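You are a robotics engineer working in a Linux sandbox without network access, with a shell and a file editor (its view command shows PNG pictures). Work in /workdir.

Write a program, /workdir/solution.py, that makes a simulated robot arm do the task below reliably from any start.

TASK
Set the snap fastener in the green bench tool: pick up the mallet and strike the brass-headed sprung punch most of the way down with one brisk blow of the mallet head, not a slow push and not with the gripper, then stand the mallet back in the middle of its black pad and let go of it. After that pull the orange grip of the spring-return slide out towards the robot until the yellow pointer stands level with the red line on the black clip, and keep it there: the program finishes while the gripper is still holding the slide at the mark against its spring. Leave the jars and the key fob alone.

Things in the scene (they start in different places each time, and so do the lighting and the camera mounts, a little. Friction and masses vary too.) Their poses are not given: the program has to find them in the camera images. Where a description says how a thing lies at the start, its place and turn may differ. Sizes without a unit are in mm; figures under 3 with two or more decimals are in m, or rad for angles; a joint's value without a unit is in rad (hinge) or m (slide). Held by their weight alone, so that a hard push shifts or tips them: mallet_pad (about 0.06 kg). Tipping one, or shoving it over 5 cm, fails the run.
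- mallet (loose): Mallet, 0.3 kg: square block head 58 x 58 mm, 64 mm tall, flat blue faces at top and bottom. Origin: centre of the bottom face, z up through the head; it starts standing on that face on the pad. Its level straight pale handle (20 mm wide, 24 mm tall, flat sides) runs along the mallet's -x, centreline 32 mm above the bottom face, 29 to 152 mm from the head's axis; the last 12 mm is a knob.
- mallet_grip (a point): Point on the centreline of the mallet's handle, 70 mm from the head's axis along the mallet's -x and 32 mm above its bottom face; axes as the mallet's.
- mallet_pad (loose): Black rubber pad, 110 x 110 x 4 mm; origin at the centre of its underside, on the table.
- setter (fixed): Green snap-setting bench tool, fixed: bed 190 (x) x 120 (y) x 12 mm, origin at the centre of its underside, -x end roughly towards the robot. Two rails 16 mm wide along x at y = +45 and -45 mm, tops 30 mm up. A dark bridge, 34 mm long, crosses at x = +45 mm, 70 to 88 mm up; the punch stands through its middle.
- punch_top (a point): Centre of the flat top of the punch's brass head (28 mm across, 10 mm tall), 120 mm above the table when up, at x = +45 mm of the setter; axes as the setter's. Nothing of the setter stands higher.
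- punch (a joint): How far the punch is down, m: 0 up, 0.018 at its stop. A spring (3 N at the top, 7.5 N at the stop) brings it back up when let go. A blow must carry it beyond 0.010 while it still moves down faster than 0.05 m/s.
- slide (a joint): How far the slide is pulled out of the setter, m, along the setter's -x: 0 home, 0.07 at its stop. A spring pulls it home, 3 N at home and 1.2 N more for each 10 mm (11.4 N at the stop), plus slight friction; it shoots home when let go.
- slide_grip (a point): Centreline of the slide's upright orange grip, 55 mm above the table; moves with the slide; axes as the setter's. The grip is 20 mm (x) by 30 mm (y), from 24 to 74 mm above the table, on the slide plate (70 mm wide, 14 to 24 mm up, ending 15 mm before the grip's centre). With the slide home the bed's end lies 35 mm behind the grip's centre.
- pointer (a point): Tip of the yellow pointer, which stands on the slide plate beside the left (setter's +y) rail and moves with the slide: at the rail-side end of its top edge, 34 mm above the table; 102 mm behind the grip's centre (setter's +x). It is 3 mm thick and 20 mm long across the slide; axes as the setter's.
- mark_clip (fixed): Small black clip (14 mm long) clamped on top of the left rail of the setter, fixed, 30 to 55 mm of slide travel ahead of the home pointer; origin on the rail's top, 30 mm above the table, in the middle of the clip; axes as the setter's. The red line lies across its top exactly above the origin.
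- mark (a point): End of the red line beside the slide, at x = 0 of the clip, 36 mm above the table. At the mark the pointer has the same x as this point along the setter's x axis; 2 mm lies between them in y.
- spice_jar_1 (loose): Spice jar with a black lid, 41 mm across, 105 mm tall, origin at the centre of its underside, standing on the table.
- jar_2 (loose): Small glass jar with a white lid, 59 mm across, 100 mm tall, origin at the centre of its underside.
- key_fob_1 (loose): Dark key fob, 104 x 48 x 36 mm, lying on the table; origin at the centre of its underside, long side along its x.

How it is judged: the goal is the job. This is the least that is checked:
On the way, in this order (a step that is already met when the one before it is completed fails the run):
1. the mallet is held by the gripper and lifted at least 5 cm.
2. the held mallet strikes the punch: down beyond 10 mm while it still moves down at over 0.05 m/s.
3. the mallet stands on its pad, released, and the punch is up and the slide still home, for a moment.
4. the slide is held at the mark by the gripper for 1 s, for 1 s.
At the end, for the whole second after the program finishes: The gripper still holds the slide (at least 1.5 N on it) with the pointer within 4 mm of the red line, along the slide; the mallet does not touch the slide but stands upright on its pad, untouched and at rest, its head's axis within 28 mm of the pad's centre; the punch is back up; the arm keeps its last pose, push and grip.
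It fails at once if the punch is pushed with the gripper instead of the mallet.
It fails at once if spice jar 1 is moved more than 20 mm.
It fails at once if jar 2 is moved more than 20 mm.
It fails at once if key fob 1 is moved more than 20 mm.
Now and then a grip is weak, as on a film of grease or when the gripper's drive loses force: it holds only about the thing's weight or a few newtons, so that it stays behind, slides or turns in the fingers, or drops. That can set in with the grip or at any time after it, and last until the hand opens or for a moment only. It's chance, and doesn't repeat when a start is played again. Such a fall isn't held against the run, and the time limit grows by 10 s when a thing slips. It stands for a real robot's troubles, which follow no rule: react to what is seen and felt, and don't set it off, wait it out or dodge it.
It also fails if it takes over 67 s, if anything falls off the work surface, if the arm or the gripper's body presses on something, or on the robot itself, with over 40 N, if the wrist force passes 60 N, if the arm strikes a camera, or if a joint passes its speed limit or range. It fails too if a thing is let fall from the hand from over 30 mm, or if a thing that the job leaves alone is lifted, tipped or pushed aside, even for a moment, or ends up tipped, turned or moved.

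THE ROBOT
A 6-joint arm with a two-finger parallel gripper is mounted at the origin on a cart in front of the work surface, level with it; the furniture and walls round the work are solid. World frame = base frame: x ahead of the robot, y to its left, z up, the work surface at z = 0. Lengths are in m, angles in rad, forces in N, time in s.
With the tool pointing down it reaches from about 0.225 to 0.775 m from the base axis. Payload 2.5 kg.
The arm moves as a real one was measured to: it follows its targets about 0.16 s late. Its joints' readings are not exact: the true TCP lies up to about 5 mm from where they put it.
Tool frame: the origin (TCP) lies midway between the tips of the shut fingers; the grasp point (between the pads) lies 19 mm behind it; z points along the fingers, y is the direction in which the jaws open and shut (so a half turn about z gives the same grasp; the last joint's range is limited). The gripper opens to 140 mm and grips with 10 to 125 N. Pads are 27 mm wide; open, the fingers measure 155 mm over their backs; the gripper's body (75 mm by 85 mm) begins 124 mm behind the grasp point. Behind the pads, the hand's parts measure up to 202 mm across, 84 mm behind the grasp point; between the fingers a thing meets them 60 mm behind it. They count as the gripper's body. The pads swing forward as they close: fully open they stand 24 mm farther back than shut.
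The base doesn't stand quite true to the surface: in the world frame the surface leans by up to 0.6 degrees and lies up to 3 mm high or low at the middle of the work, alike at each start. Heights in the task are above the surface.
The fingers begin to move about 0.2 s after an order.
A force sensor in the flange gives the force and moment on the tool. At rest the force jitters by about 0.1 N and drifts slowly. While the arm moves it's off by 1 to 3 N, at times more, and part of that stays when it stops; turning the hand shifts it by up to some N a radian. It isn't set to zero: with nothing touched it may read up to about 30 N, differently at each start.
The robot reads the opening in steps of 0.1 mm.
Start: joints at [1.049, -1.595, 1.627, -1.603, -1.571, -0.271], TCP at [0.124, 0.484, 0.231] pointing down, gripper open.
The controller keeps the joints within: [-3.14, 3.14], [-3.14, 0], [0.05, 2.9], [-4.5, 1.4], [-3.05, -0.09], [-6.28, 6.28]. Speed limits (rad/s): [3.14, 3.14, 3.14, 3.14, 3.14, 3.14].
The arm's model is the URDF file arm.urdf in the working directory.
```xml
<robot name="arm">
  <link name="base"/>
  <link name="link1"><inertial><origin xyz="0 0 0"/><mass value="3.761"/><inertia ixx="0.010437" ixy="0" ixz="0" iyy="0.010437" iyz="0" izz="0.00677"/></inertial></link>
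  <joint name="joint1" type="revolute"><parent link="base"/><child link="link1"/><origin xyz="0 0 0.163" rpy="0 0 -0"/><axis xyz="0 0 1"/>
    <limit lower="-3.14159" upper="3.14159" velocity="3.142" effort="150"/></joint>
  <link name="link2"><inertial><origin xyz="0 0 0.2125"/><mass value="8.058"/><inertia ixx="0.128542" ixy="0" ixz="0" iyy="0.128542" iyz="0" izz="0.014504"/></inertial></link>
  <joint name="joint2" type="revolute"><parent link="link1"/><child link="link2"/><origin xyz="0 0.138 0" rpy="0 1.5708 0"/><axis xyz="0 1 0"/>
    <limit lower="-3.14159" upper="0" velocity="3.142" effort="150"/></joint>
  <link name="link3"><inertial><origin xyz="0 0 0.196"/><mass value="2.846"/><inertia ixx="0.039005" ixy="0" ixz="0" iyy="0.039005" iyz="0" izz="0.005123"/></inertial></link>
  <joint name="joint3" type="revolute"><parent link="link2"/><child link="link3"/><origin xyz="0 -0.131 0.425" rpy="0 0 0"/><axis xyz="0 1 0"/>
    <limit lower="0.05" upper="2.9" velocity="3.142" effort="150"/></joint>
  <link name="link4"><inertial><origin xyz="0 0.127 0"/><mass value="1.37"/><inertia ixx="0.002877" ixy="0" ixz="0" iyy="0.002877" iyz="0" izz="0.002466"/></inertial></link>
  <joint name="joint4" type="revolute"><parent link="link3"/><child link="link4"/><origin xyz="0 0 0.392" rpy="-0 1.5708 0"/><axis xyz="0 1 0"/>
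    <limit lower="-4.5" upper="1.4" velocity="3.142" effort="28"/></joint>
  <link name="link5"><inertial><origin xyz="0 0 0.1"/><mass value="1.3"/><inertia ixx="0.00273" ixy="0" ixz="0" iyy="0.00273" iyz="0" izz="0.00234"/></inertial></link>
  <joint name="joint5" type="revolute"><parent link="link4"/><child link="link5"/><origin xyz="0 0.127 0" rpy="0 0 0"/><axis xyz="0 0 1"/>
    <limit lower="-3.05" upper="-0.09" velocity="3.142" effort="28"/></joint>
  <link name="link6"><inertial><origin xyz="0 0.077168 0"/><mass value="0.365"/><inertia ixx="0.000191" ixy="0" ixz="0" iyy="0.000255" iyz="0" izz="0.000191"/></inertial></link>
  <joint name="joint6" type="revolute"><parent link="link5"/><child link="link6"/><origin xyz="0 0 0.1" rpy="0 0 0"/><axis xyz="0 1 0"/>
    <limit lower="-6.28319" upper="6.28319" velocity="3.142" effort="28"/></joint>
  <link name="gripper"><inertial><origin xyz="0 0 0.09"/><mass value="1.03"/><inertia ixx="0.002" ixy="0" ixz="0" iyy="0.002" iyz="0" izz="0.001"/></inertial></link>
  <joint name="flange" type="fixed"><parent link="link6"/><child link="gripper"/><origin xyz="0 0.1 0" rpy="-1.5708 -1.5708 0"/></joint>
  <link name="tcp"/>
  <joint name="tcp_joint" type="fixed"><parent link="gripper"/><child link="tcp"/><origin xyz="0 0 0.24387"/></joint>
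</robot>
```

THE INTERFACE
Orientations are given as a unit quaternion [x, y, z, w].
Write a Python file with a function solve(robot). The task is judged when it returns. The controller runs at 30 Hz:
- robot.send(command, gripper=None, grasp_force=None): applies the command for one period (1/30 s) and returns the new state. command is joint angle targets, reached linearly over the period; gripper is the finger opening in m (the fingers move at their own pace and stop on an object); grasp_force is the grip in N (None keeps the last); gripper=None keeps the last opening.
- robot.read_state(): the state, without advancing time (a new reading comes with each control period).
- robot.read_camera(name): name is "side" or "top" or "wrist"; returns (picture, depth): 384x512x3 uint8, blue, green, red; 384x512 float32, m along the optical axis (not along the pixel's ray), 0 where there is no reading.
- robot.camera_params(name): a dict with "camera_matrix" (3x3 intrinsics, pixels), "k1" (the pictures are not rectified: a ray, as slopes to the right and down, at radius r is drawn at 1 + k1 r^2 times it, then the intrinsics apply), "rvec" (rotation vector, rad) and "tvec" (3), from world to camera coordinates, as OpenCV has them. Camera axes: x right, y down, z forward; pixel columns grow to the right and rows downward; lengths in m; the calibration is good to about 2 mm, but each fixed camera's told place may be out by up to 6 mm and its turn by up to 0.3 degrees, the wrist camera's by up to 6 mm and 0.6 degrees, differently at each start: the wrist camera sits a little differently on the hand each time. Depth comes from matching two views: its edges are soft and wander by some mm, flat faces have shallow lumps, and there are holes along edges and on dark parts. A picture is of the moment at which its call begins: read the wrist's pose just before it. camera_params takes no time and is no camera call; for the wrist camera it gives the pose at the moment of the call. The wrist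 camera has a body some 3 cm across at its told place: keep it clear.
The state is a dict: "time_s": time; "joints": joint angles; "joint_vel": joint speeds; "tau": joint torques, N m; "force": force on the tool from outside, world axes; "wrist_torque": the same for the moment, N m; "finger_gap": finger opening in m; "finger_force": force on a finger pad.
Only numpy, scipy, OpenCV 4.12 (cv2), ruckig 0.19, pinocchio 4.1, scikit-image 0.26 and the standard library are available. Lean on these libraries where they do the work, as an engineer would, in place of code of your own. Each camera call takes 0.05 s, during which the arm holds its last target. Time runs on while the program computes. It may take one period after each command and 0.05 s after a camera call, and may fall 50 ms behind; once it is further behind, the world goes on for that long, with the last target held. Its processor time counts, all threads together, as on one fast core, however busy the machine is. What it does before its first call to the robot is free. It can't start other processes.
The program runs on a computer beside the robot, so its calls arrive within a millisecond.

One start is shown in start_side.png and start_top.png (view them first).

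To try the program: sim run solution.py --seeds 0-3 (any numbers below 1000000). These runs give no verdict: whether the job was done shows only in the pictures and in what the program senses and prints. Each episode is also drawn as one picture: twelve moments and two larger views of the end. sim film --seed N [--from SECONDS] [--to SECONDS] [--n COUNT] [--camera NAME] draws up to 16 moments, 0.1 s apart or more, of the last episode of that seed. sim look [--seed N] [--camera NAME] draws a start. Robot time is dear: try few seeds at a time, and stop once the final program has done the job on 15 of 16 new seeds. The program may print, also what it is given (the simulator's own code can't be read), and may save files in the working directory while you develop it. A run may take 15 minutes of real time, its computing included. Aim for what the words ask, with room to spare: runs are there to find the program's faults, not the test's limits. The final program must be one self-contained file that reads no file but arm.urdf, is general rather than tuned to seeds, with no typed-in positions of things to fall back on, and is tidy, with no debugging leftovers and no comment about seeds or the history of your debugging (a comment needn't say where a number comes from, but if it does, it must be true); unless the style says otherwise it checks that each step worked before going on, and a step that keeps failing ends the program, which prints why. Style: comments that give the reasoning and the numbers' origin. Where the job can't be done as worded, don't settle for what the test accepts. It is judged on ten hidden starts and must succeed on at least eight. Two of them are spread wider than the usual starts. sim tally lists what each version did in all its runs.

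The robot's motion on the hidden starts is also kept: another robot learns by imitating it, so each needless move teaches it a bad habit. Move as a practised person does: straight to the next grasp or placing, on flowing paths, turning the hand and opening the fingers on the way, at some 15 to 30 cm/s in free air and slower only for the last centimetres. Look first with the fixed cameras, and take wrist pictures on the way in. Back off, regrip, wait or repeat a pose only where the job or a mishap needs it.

View /workdir/start_side.png

View /workdir/start_top.png

```bash
cd /workdir; ls -la; sim --help; sim run --help; sim look --help; sim film --help; nproc; python3 -V; python3 -c "import matplotlib"
```

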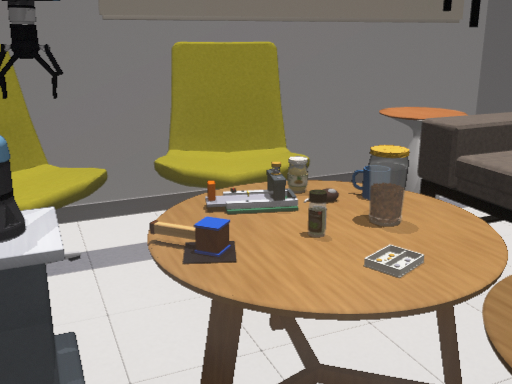

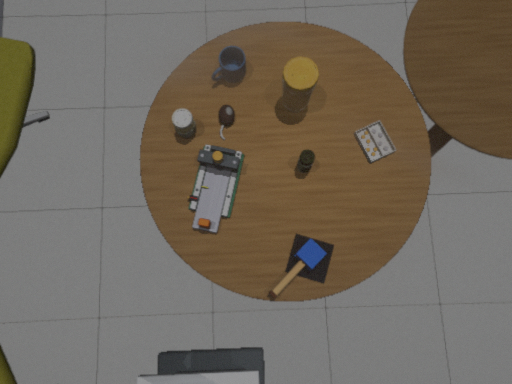

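```text
total 524
drwxr-xr-x  3 agent agent   4096 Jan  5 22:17 .
drwxr-xr-x 23 root  root    4096 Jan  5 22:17 ..
-rw-r--r--  1 agent agent   2854 Jan  1  1970 arm.urdf
drwxr-xr-x  2 agent agent   4096 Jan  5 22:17 pics
-rw-r--r--  1 agent agent 238378 Jan  1  1970 start_side.png
-rw-r--r--  1 agent agent 275066 Jan  1  1970 start_top.png
usage: sim [-h] {run,look,film,tally} ...

positional arguments:
  {run,look,film,tally}

options:
  -h, --help            show this help message and exit
usage: sim run [-h] [--seeds SEEDS] [--film] program

positional arguments:
  program

options:
  -h, --help     show this help message and exit
  --seeds SEEDS
  --film
usage: sim look [-h] [--seed SEED] [--camera CAMERA]

options:
  -h, --help       show this help message and exit
  --seed SEED
  --camera CAMERA
usage: sim film [-h] [--seed SEED] [--from START] [--to STOP] [--n N]
                [--camera CAMERA]

options:
  -h, --help       show this help message and exit
  --seed SEED
  --from START
  --to STOP
  --n N
  --camera CAMERA
4
Python 3.13.15
Traceback (most recent call last):
  File "<string>", line 1, in <module>
    import matplotlib
ModuleNotFoundError: No module named 'matplotlib'
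```

```bash
cd /workdir; mkdir -p data; cat > cap.py <<'E'
import numpy as np, pickle, time, os
def solve(robot):
    d={'state':robot.read_state()}
    for n in ('top','side','wrist'):
        p=robot.camera_params(n); im,dp=robot.read_camera(n); d[n]=(im,dp,p)
    k=len([f for f in os.listdir('data') if f.startswith('s_')])
    name='data/s_%d.pkl'%(int(abs(d['top'][2]['tvec'][0])*1e7)%100000)
    pickle.dump(d,open(name,'wb')); print(name)
    if k==0:
        print(d['state'])
        for n in ('top','side','wrist'): print(d[n][2])
E
time sim run cap.py --seeds 0-11; ls pics data; sim tally
```

```text
seed 0: ran (1.45 s)
  peaks (forces smoothed over 0.04 s; joint_speed as a share of its limit): {'wrist_N': 0.02, 'joint_speed': 0.0}
  printed:
    data/s_7242.pkl
    {'time_s': 0.0, 'joints': array([ 1.04868 , -1.594512,  1.627248, -1.603488, -1.5708  , -0.271368]), 'joint_vel': array([ 0.00071398, -0.00041479, -0.00096665, -0.00078544, -0.00035801,
           -0.0003709 ]), 'tau': array([-7.13489086e-02, -2.28989185e+01, -2.36885163e+01, -2.64338398e+00,
           -6.72904647e-03,  7.04852308e-03]), 'force': array([  5.85444717,  11.28278082, -18.900605  ]), 'wrist_torque': array([ 0.29085822, -0.36148516, -0.12469853]), 'finger_force': 0.0, 'finger_gap': 0.139932}
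    {'camera_matrix': array([[506.16646313,   0.        , 251.08443457],
           [  0.        , 506.16646313, 187.54126889],
           [  0.        ,   0.        ,   1.        ]]), 'k1': 0.07708909289030202, 'rvec': array([ 2.10639832, -2.11757164,  0.20641682]), 'tvec': array([-0.14072428,  0.62347161,  1.28769698])}
    {'camera_matrix': array([[533.30896998,   0.        , 258.81050361],
           [  0.        , 533.30896998, 181.33425155],
           [  0.        ,   0.        ,   1.        ]]), 'k1': -0.002574855430042698, 'rvec': array([ 1.78602842, -0.40583692,  0.2718013 ]), 'tvec': array([-0.61309505,  0.13658968,  1.25320007])}
    {'camera_matrix': array([[345.43690354,   0.        , 256.33494391],
           [  0.        , 345.43690354, 188.36427182],
           [  0.        ,   0.        ,   1.        ]]), 'k1': -0.05256014541911305, 'rvec': array([-2.89317081,  0.364881  ,  0.0404891 ]), 'tvec': array([-0.00467258,  0.45676029,  0.57257309])}
seed 1: ran (1.45 s)
  peaks (forces smoothed over 0.04 s; joint_speed as a share of its limit): {'wrist_N': 0.02, 'joint_speed': 0.0}
  printed:
    data/s_95205.pkl
seed 2: ran (1.45 s)
  peaks (forces smoothed over 0.04 s; joint_speed as a share of its limit): {'wrist_N': 0.02, 'joint_speed': 0.0}
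  printed:
    data/s_72190.pkl
seed 3: ran (1.45 s)
  peaks (forces smoothed over 0.04 s; joint_speed as a share of its limit): {'wrist_N': 0.02, 'joint_speed': 0.0}
  printed:
    data/s_79690.pkl
seed 4: ran (1.45 s)
  peaks (forces smoothed over 0.04 s; joint_speed as a share of its limit): {'wrist_N': 0.02, 'joint_speed': 0.0}
  printed:
    data/s_92127.pkl
seed 5: ran (1.45 s)
  peaks (forces smoothed over 0.04 s; joint_speed as a share of its limit): {'wrist_N': 0.02, 'joint_speed': 0.0}
  printed:
    data/s_61896.pkl
seed 6: ran (1.45 s)
  peaks (forces smoothed over 0.04 s; joint_speed as a share of its limit): {'wrist_N': 0.02, 'joint_speed': 0.0}
  printed:
    data/s_90840.pkl
seed 7: ran (1.45 s)
  peaks (forces smoothed over 0.04 s; joint_speed as a share of its limit): {'wrist_N': 0.02, 'joint_speed': 0.0}
  printed:
    data/s_11117.pkl
seed 8: ran (1.45 s)
  peaks (forces smoothed over 0.04 s; joint_speed as a share of its limit): {'wrist_N': 0.02, 'joint_speed': 0.0}
  printed:
    data/s_59111.pkl
seed 9: ran (1.45 s)
  peaks (forces smoothed over 0.04 s; joint_speed as a share of its limit): {'wrist_N': 0.02, 'joint_speed': 0.0}
  printed:
    data/s_64361.pkl
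seed 10: ran (1.45 s)
  peaks (forces smoothed over 0.04 s; joint_speed as a share of its limit): {'wrist_N': 0.02, 'joint_speed': 0.0}
  printed:
    data/s_95349.pkl
seed 11: ran (1.45 s)
  peaks (forces smoothed over 0.04 s; joint_speed as a share of its limit): {'wrist_N': 0.02, 'joint_speed': 0.0}
  printed:
    data/s_35043.pkl
12 run
data:
s_11117.pkl
s_35043.pkl
s_59111.pkl
s_61896.pkl
s_64361.pkl
s_72190.pkl
s_7242.pkl
s_79690.pkl
s_90840.pkl
s_92127.pkl
s_95205.pkl
s_95349.pkl

pics:
version 1, cap.py: 12 runs, on seeds 0-11; peak wrist force 0 N, highest fall 0 mm, largest shift of a thing to be left alone 0 mm
The program as it stands hasn't run.

real	0m13.934s
user	0m0.028s
sys	0m0.004s
```

```bash
cd /workdir; i=0; for n in 7242 95205 72190 79690 92127 61896 90840 11117 59111 64361 95349 35043; do mv data/s_$n.pkl data/s$i.pkl; i=$((i+1)); done
cat > v.py <<'E'
import pickle,cv2,numpy as np
D=[pickle.load(open(f'data/s{i}.pkl','rb')) for i in range(12)]
for n in('top','side'):
    cv2.imwrite(f'pics/{n}.png',np.vstack([np.hstack([D[r*4+c][n][0] for c in range(4)]) for r in range(3)]))
for d in D:
    for n in ('top','side','wrist'):
        p=d[n][2];R=cv2.Rodrigues(p['rvec'])[0];print(n,(-R.T@p['tvec']).round(3),R[2].round(2),p['camera_matrix'][0,0].round(),end=' | ')
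    print()
E
python3 v.py
```

View /workdir/pics/top.png

View /workdir/pics/side.png

```text
top [ 0.352 -0.153  1.385] [ 0.2   0.01 -0.98] 506.0 | side [ 0.086 -1.333  0.427] [ 0.39  0.89 -0.25] 533.0 | wrist [0.147 0.555 0.455] [-0.06 -0.22 -0.97] 345.0 | 
top [ 0.352 -0.163  1.381] [ 0.18  0.   -0.98] 506.0 | side [ 0.103 -1.328  0.45 ] [ 0.38  0.88 -0.28] 533.0 | wrist [0.147 0.555 0.455] [-0.06 -0.22 -0.97] 345.0 | 
top [ 0.338 -0.171  1.41 ] [ 0.2   0.01 -0.98] 506.0 | side [ 0.108 -1.333  0.445] [ 0.38  0.89 -0.25] 533.0 | wrist [0.147 0.555 0.455] [-0.06 -0.22 -0.97] 345.0 | 
top [ 0.353 -0.172  1.405] [ 0.18  0.01 -0.98] 506.0 | side [ 0.085 -1.335  0.442] [ 0.39  0.88 -0.27] 533.0 | wrist [0.147 0.555 0.455] [-0.06 -0.22 -0.97] 345.0 | 
top [ 0.354 -0.165  1.377] [ 0.2  -0.   -0.98] 506.0 | side [ 0.092 -1.326  0.451] [ 0.4   0.88 -0.26] 533.0 | wrist [0.147 0.555 0.455] [-0.06 -0.22 -0.97] 345.0 | 
top [ 0.328 -0.165  1.408] [ 0.21  0.   -0.98] 506.0 | side [ 0.114 -1.338  0.436] [ 0.36  0.9  -0.25] 533.0 | wrist [0.147 0.555 0.455] [-0.06 -0.22 -0.97] 345.0 | 
top [ 0.336 -0.184  1.408] [ 0.19  0.01 -0.98] 506.0 | side [ 0.089 -1.338  0.451] [ 0.38  0.89 -0.26] 533.0 | wrist [0.147 0.555 0.455] [-0.06 -0.22 -0.97] 345.0 | 
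top [ 0.353 -0.155  1.378] [ 0.18 -0.02 -0.98] 506.0 | side [ 0.087 -1.351  0.421] [ 0.38  0.89 -0.24] 533.0 | wrist [0.147 0.555 0.455] [-0.06 -0.22 -0.97] 345.0 | 
top [ 0.327 -0.159  1.399] [ 0.21 -0.01 -0.98] 506.0 | side [ 0.114 -1.325  0.444] [ 0.39  0.88 -0.28] 533.0 | wrist [0.147 0.555 0.455] [-0.06 -0.22 -0.97] 345.0 | 
top [ 0.326 -0.17   1.405] [ 0.21  0.02 -0.98] 506.0 | side [ 0.104 -1.352  0.433] [ 0.38  0.89 -0.25] 533.0 | wrist [0.147 0.555 0.455] [-0.06 -0.22 -0.97] 345.0 | 
top [ 0.341 -0.169  1.411] [ 0.19 -0.01 -0.98] 506.0 | side [ 0.1   -1.312  0.427] [ 0.38  0.89 -0.25] 533.0 | wrist [0.147 0.555 0.455] [-0.06 -0.22 -0.97] 345.0 | 
top [ 0.329 -0.167  1.379] [ 0.22  0.01 -0.98] 506.0 | side [ 0.091 -1.335  0.432] [ 0.38  0.89 -0.24] 533.0 | wrist [0.147 0.555 0.455] [-0.06 -0.22 -0.97] 345.0 |
```

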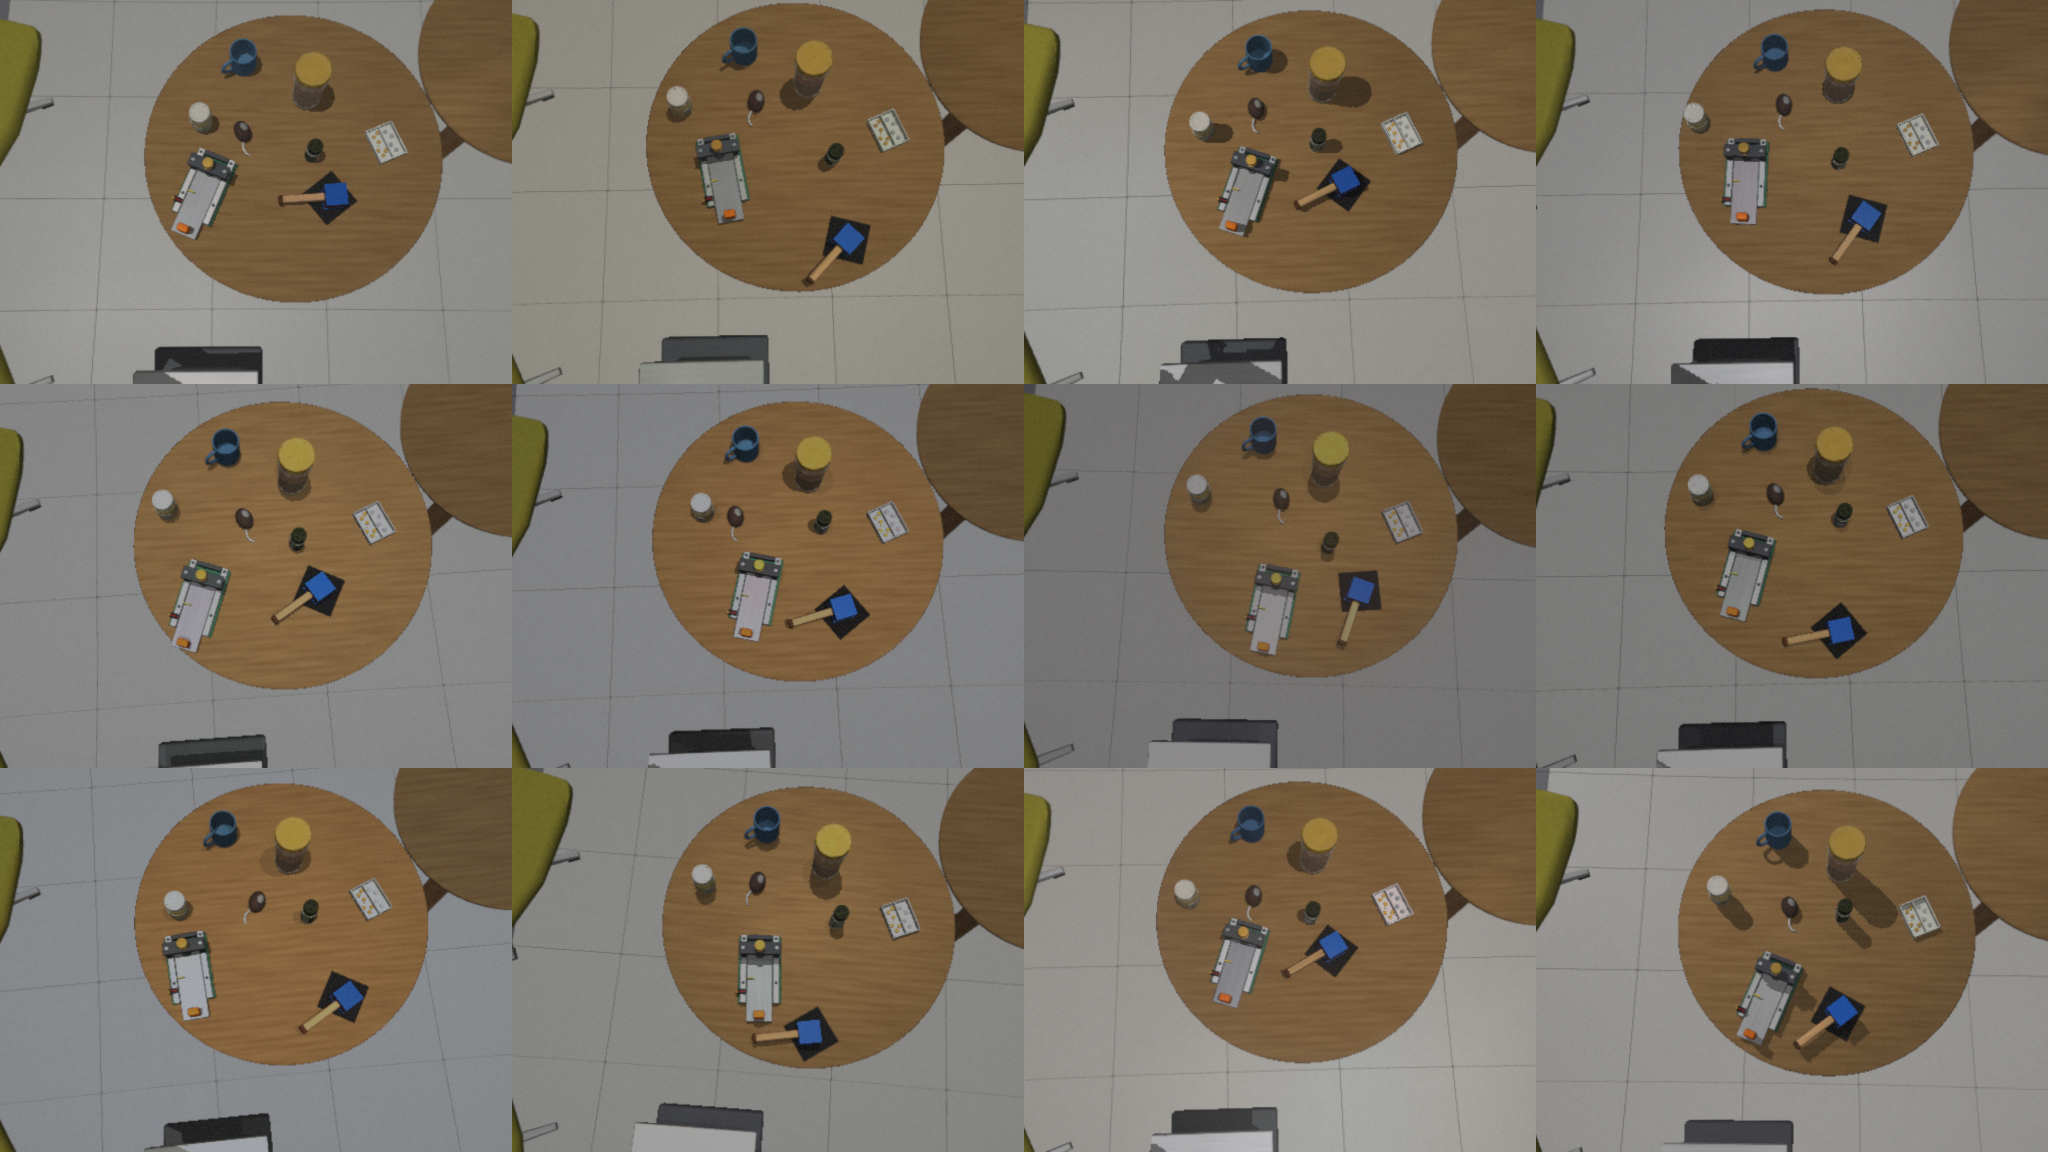

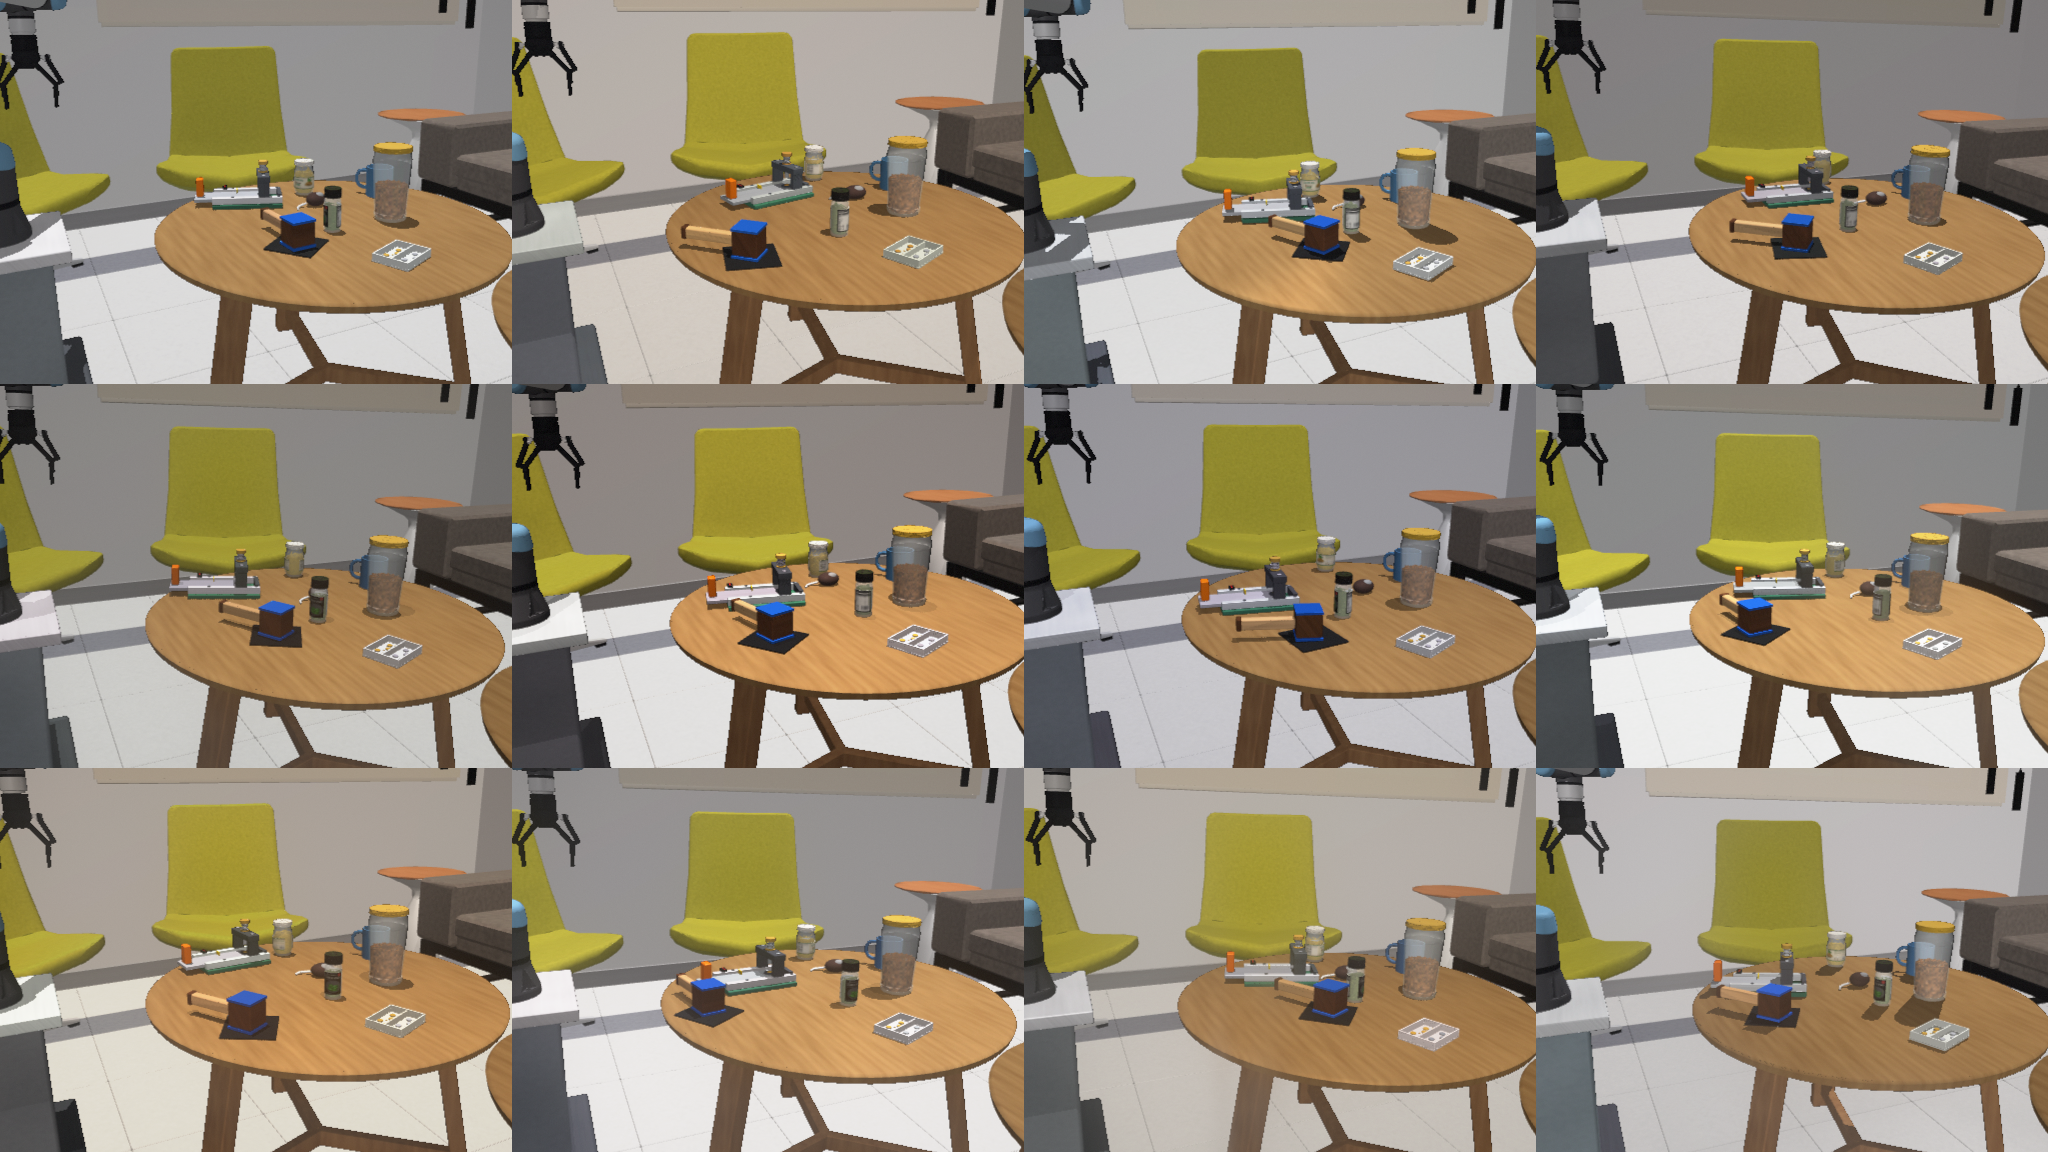

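```bash
cd /workdir; cat > v.py <<'E'
import pickle,cv2,numpy as np, pinocchio as pin
D=[pickle.load(open(f'data/s{i}.pkl','rb')) for i in range(12)]
def cloud(dp,p):
    v,u=np.mgrid[:384,:512]
    n=cv2.undistortPoints(np.stack([u,v],-1).reshape(-1,1,2).astype(np.float32),p['camera_matrix'],np.array([p['k1'],0,0,0])).reshape(384,512,2)
    R=cv2.Rodrigues(p['rvec'])[0]
    return (np.dstack([n*dp[...,None],dp])-p['tvec'])@R
rows=[]
for i in (0,6,9):
    im,dp,p=D[i]['top'];P=cloud(dp,p)
    h=cv2.applyColorMap(np.clip((P[...,2]+.02)/.16*255,0,255).astype(np.uint8),cv2.COLORMAP_TURBO);h[dp==0]=0
    rows.append(np.vstack([cv2.resize(x[90:310,150:380],None,fx=3,fy=3,interpolation=cv2.INTER_NEAREST) for x in (im,h)]))
cv2.imwrite('pics/a.png',np.hstack(rows))
m=pin.buildModelFromUrdf('arm.urdf');d=m.createData()
for i in range(3):
    pin.framesForwardKinematics(m,d,D[i]['state']['joints']);T=d.oMf[m.getFrameId('tcp')].homogeneous
    p=D[i]['wrist'][2];C=np.eye(4);C[:3,:3]=cv2.Rodrigues(p['rvec'])[0];C[:3,3]=p['tvec']
    print(T.round(3));print((np.linalg.inv(T)@np.linalg.inv(C)).round(4))
cv2.imwrite('pics/b.png',D[0]['wrist'][0])
E
python3 v.py
```

View /workdir/pics/a.png

View /workdir/pics/b.png

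```text
[[ 0.248  0.969 -0.     0.124]
 [ 0.969 -0.248 -0.     0.484]
 [-0.    -0.    -1.     0.231]
 [ 0.     0.     0.     1.   ]]
[[-1.000e-04 -9.744e-01 -2.249e-01  7.390e-02]
 [ 1.000e+00 -2.000e-04  7.000e-04  4.400e-03]
 [-7.000e-04 -2.249e-01  9.744e-01 -2.240e-01]
 [ 0.000e+00  0.000e+00  0.000e+00  1.000e+00]]
[[ 0.248  0.969  0.     0.124]
 [ 0.969 -0.248  0.     0.484]
 [ 0.    -0.    -1.     0.231]
 [ 0.     0.     0.     1.   ]]
[[-0.000e+00 -9.744e-01 -2.250e-01  7.390e-02]
 [ 1.000e+00 -2.000e-04  7.000e-04  4.400e-03]
 [-7.000e-04 -2.250e-01  9.744e-01 -2.239e-01]
 [ 0.000e+00  0.000e+00  0.000e+00  1.000e+00]]
[[ 0.248  0.969  0.     0.124]
 [ 0.969 -0.248 -0.     0.484]
 [-0.     0.    -1.     0.231]
 [ 0.     0.     0.     1.   ]]
[[-0.000e+00 -9.744e-01 -2.249e-01  7.390e-02]
 [ 1.000e+00 -2.000e-04  7.000e-04  4.400e-03]
 [-7.000e-04 -2.249e-01  9.744e-01 -2.240e-01]
 [ 0.000e+00  0.000e+00  0.000e+00  1.000e+00]]
```

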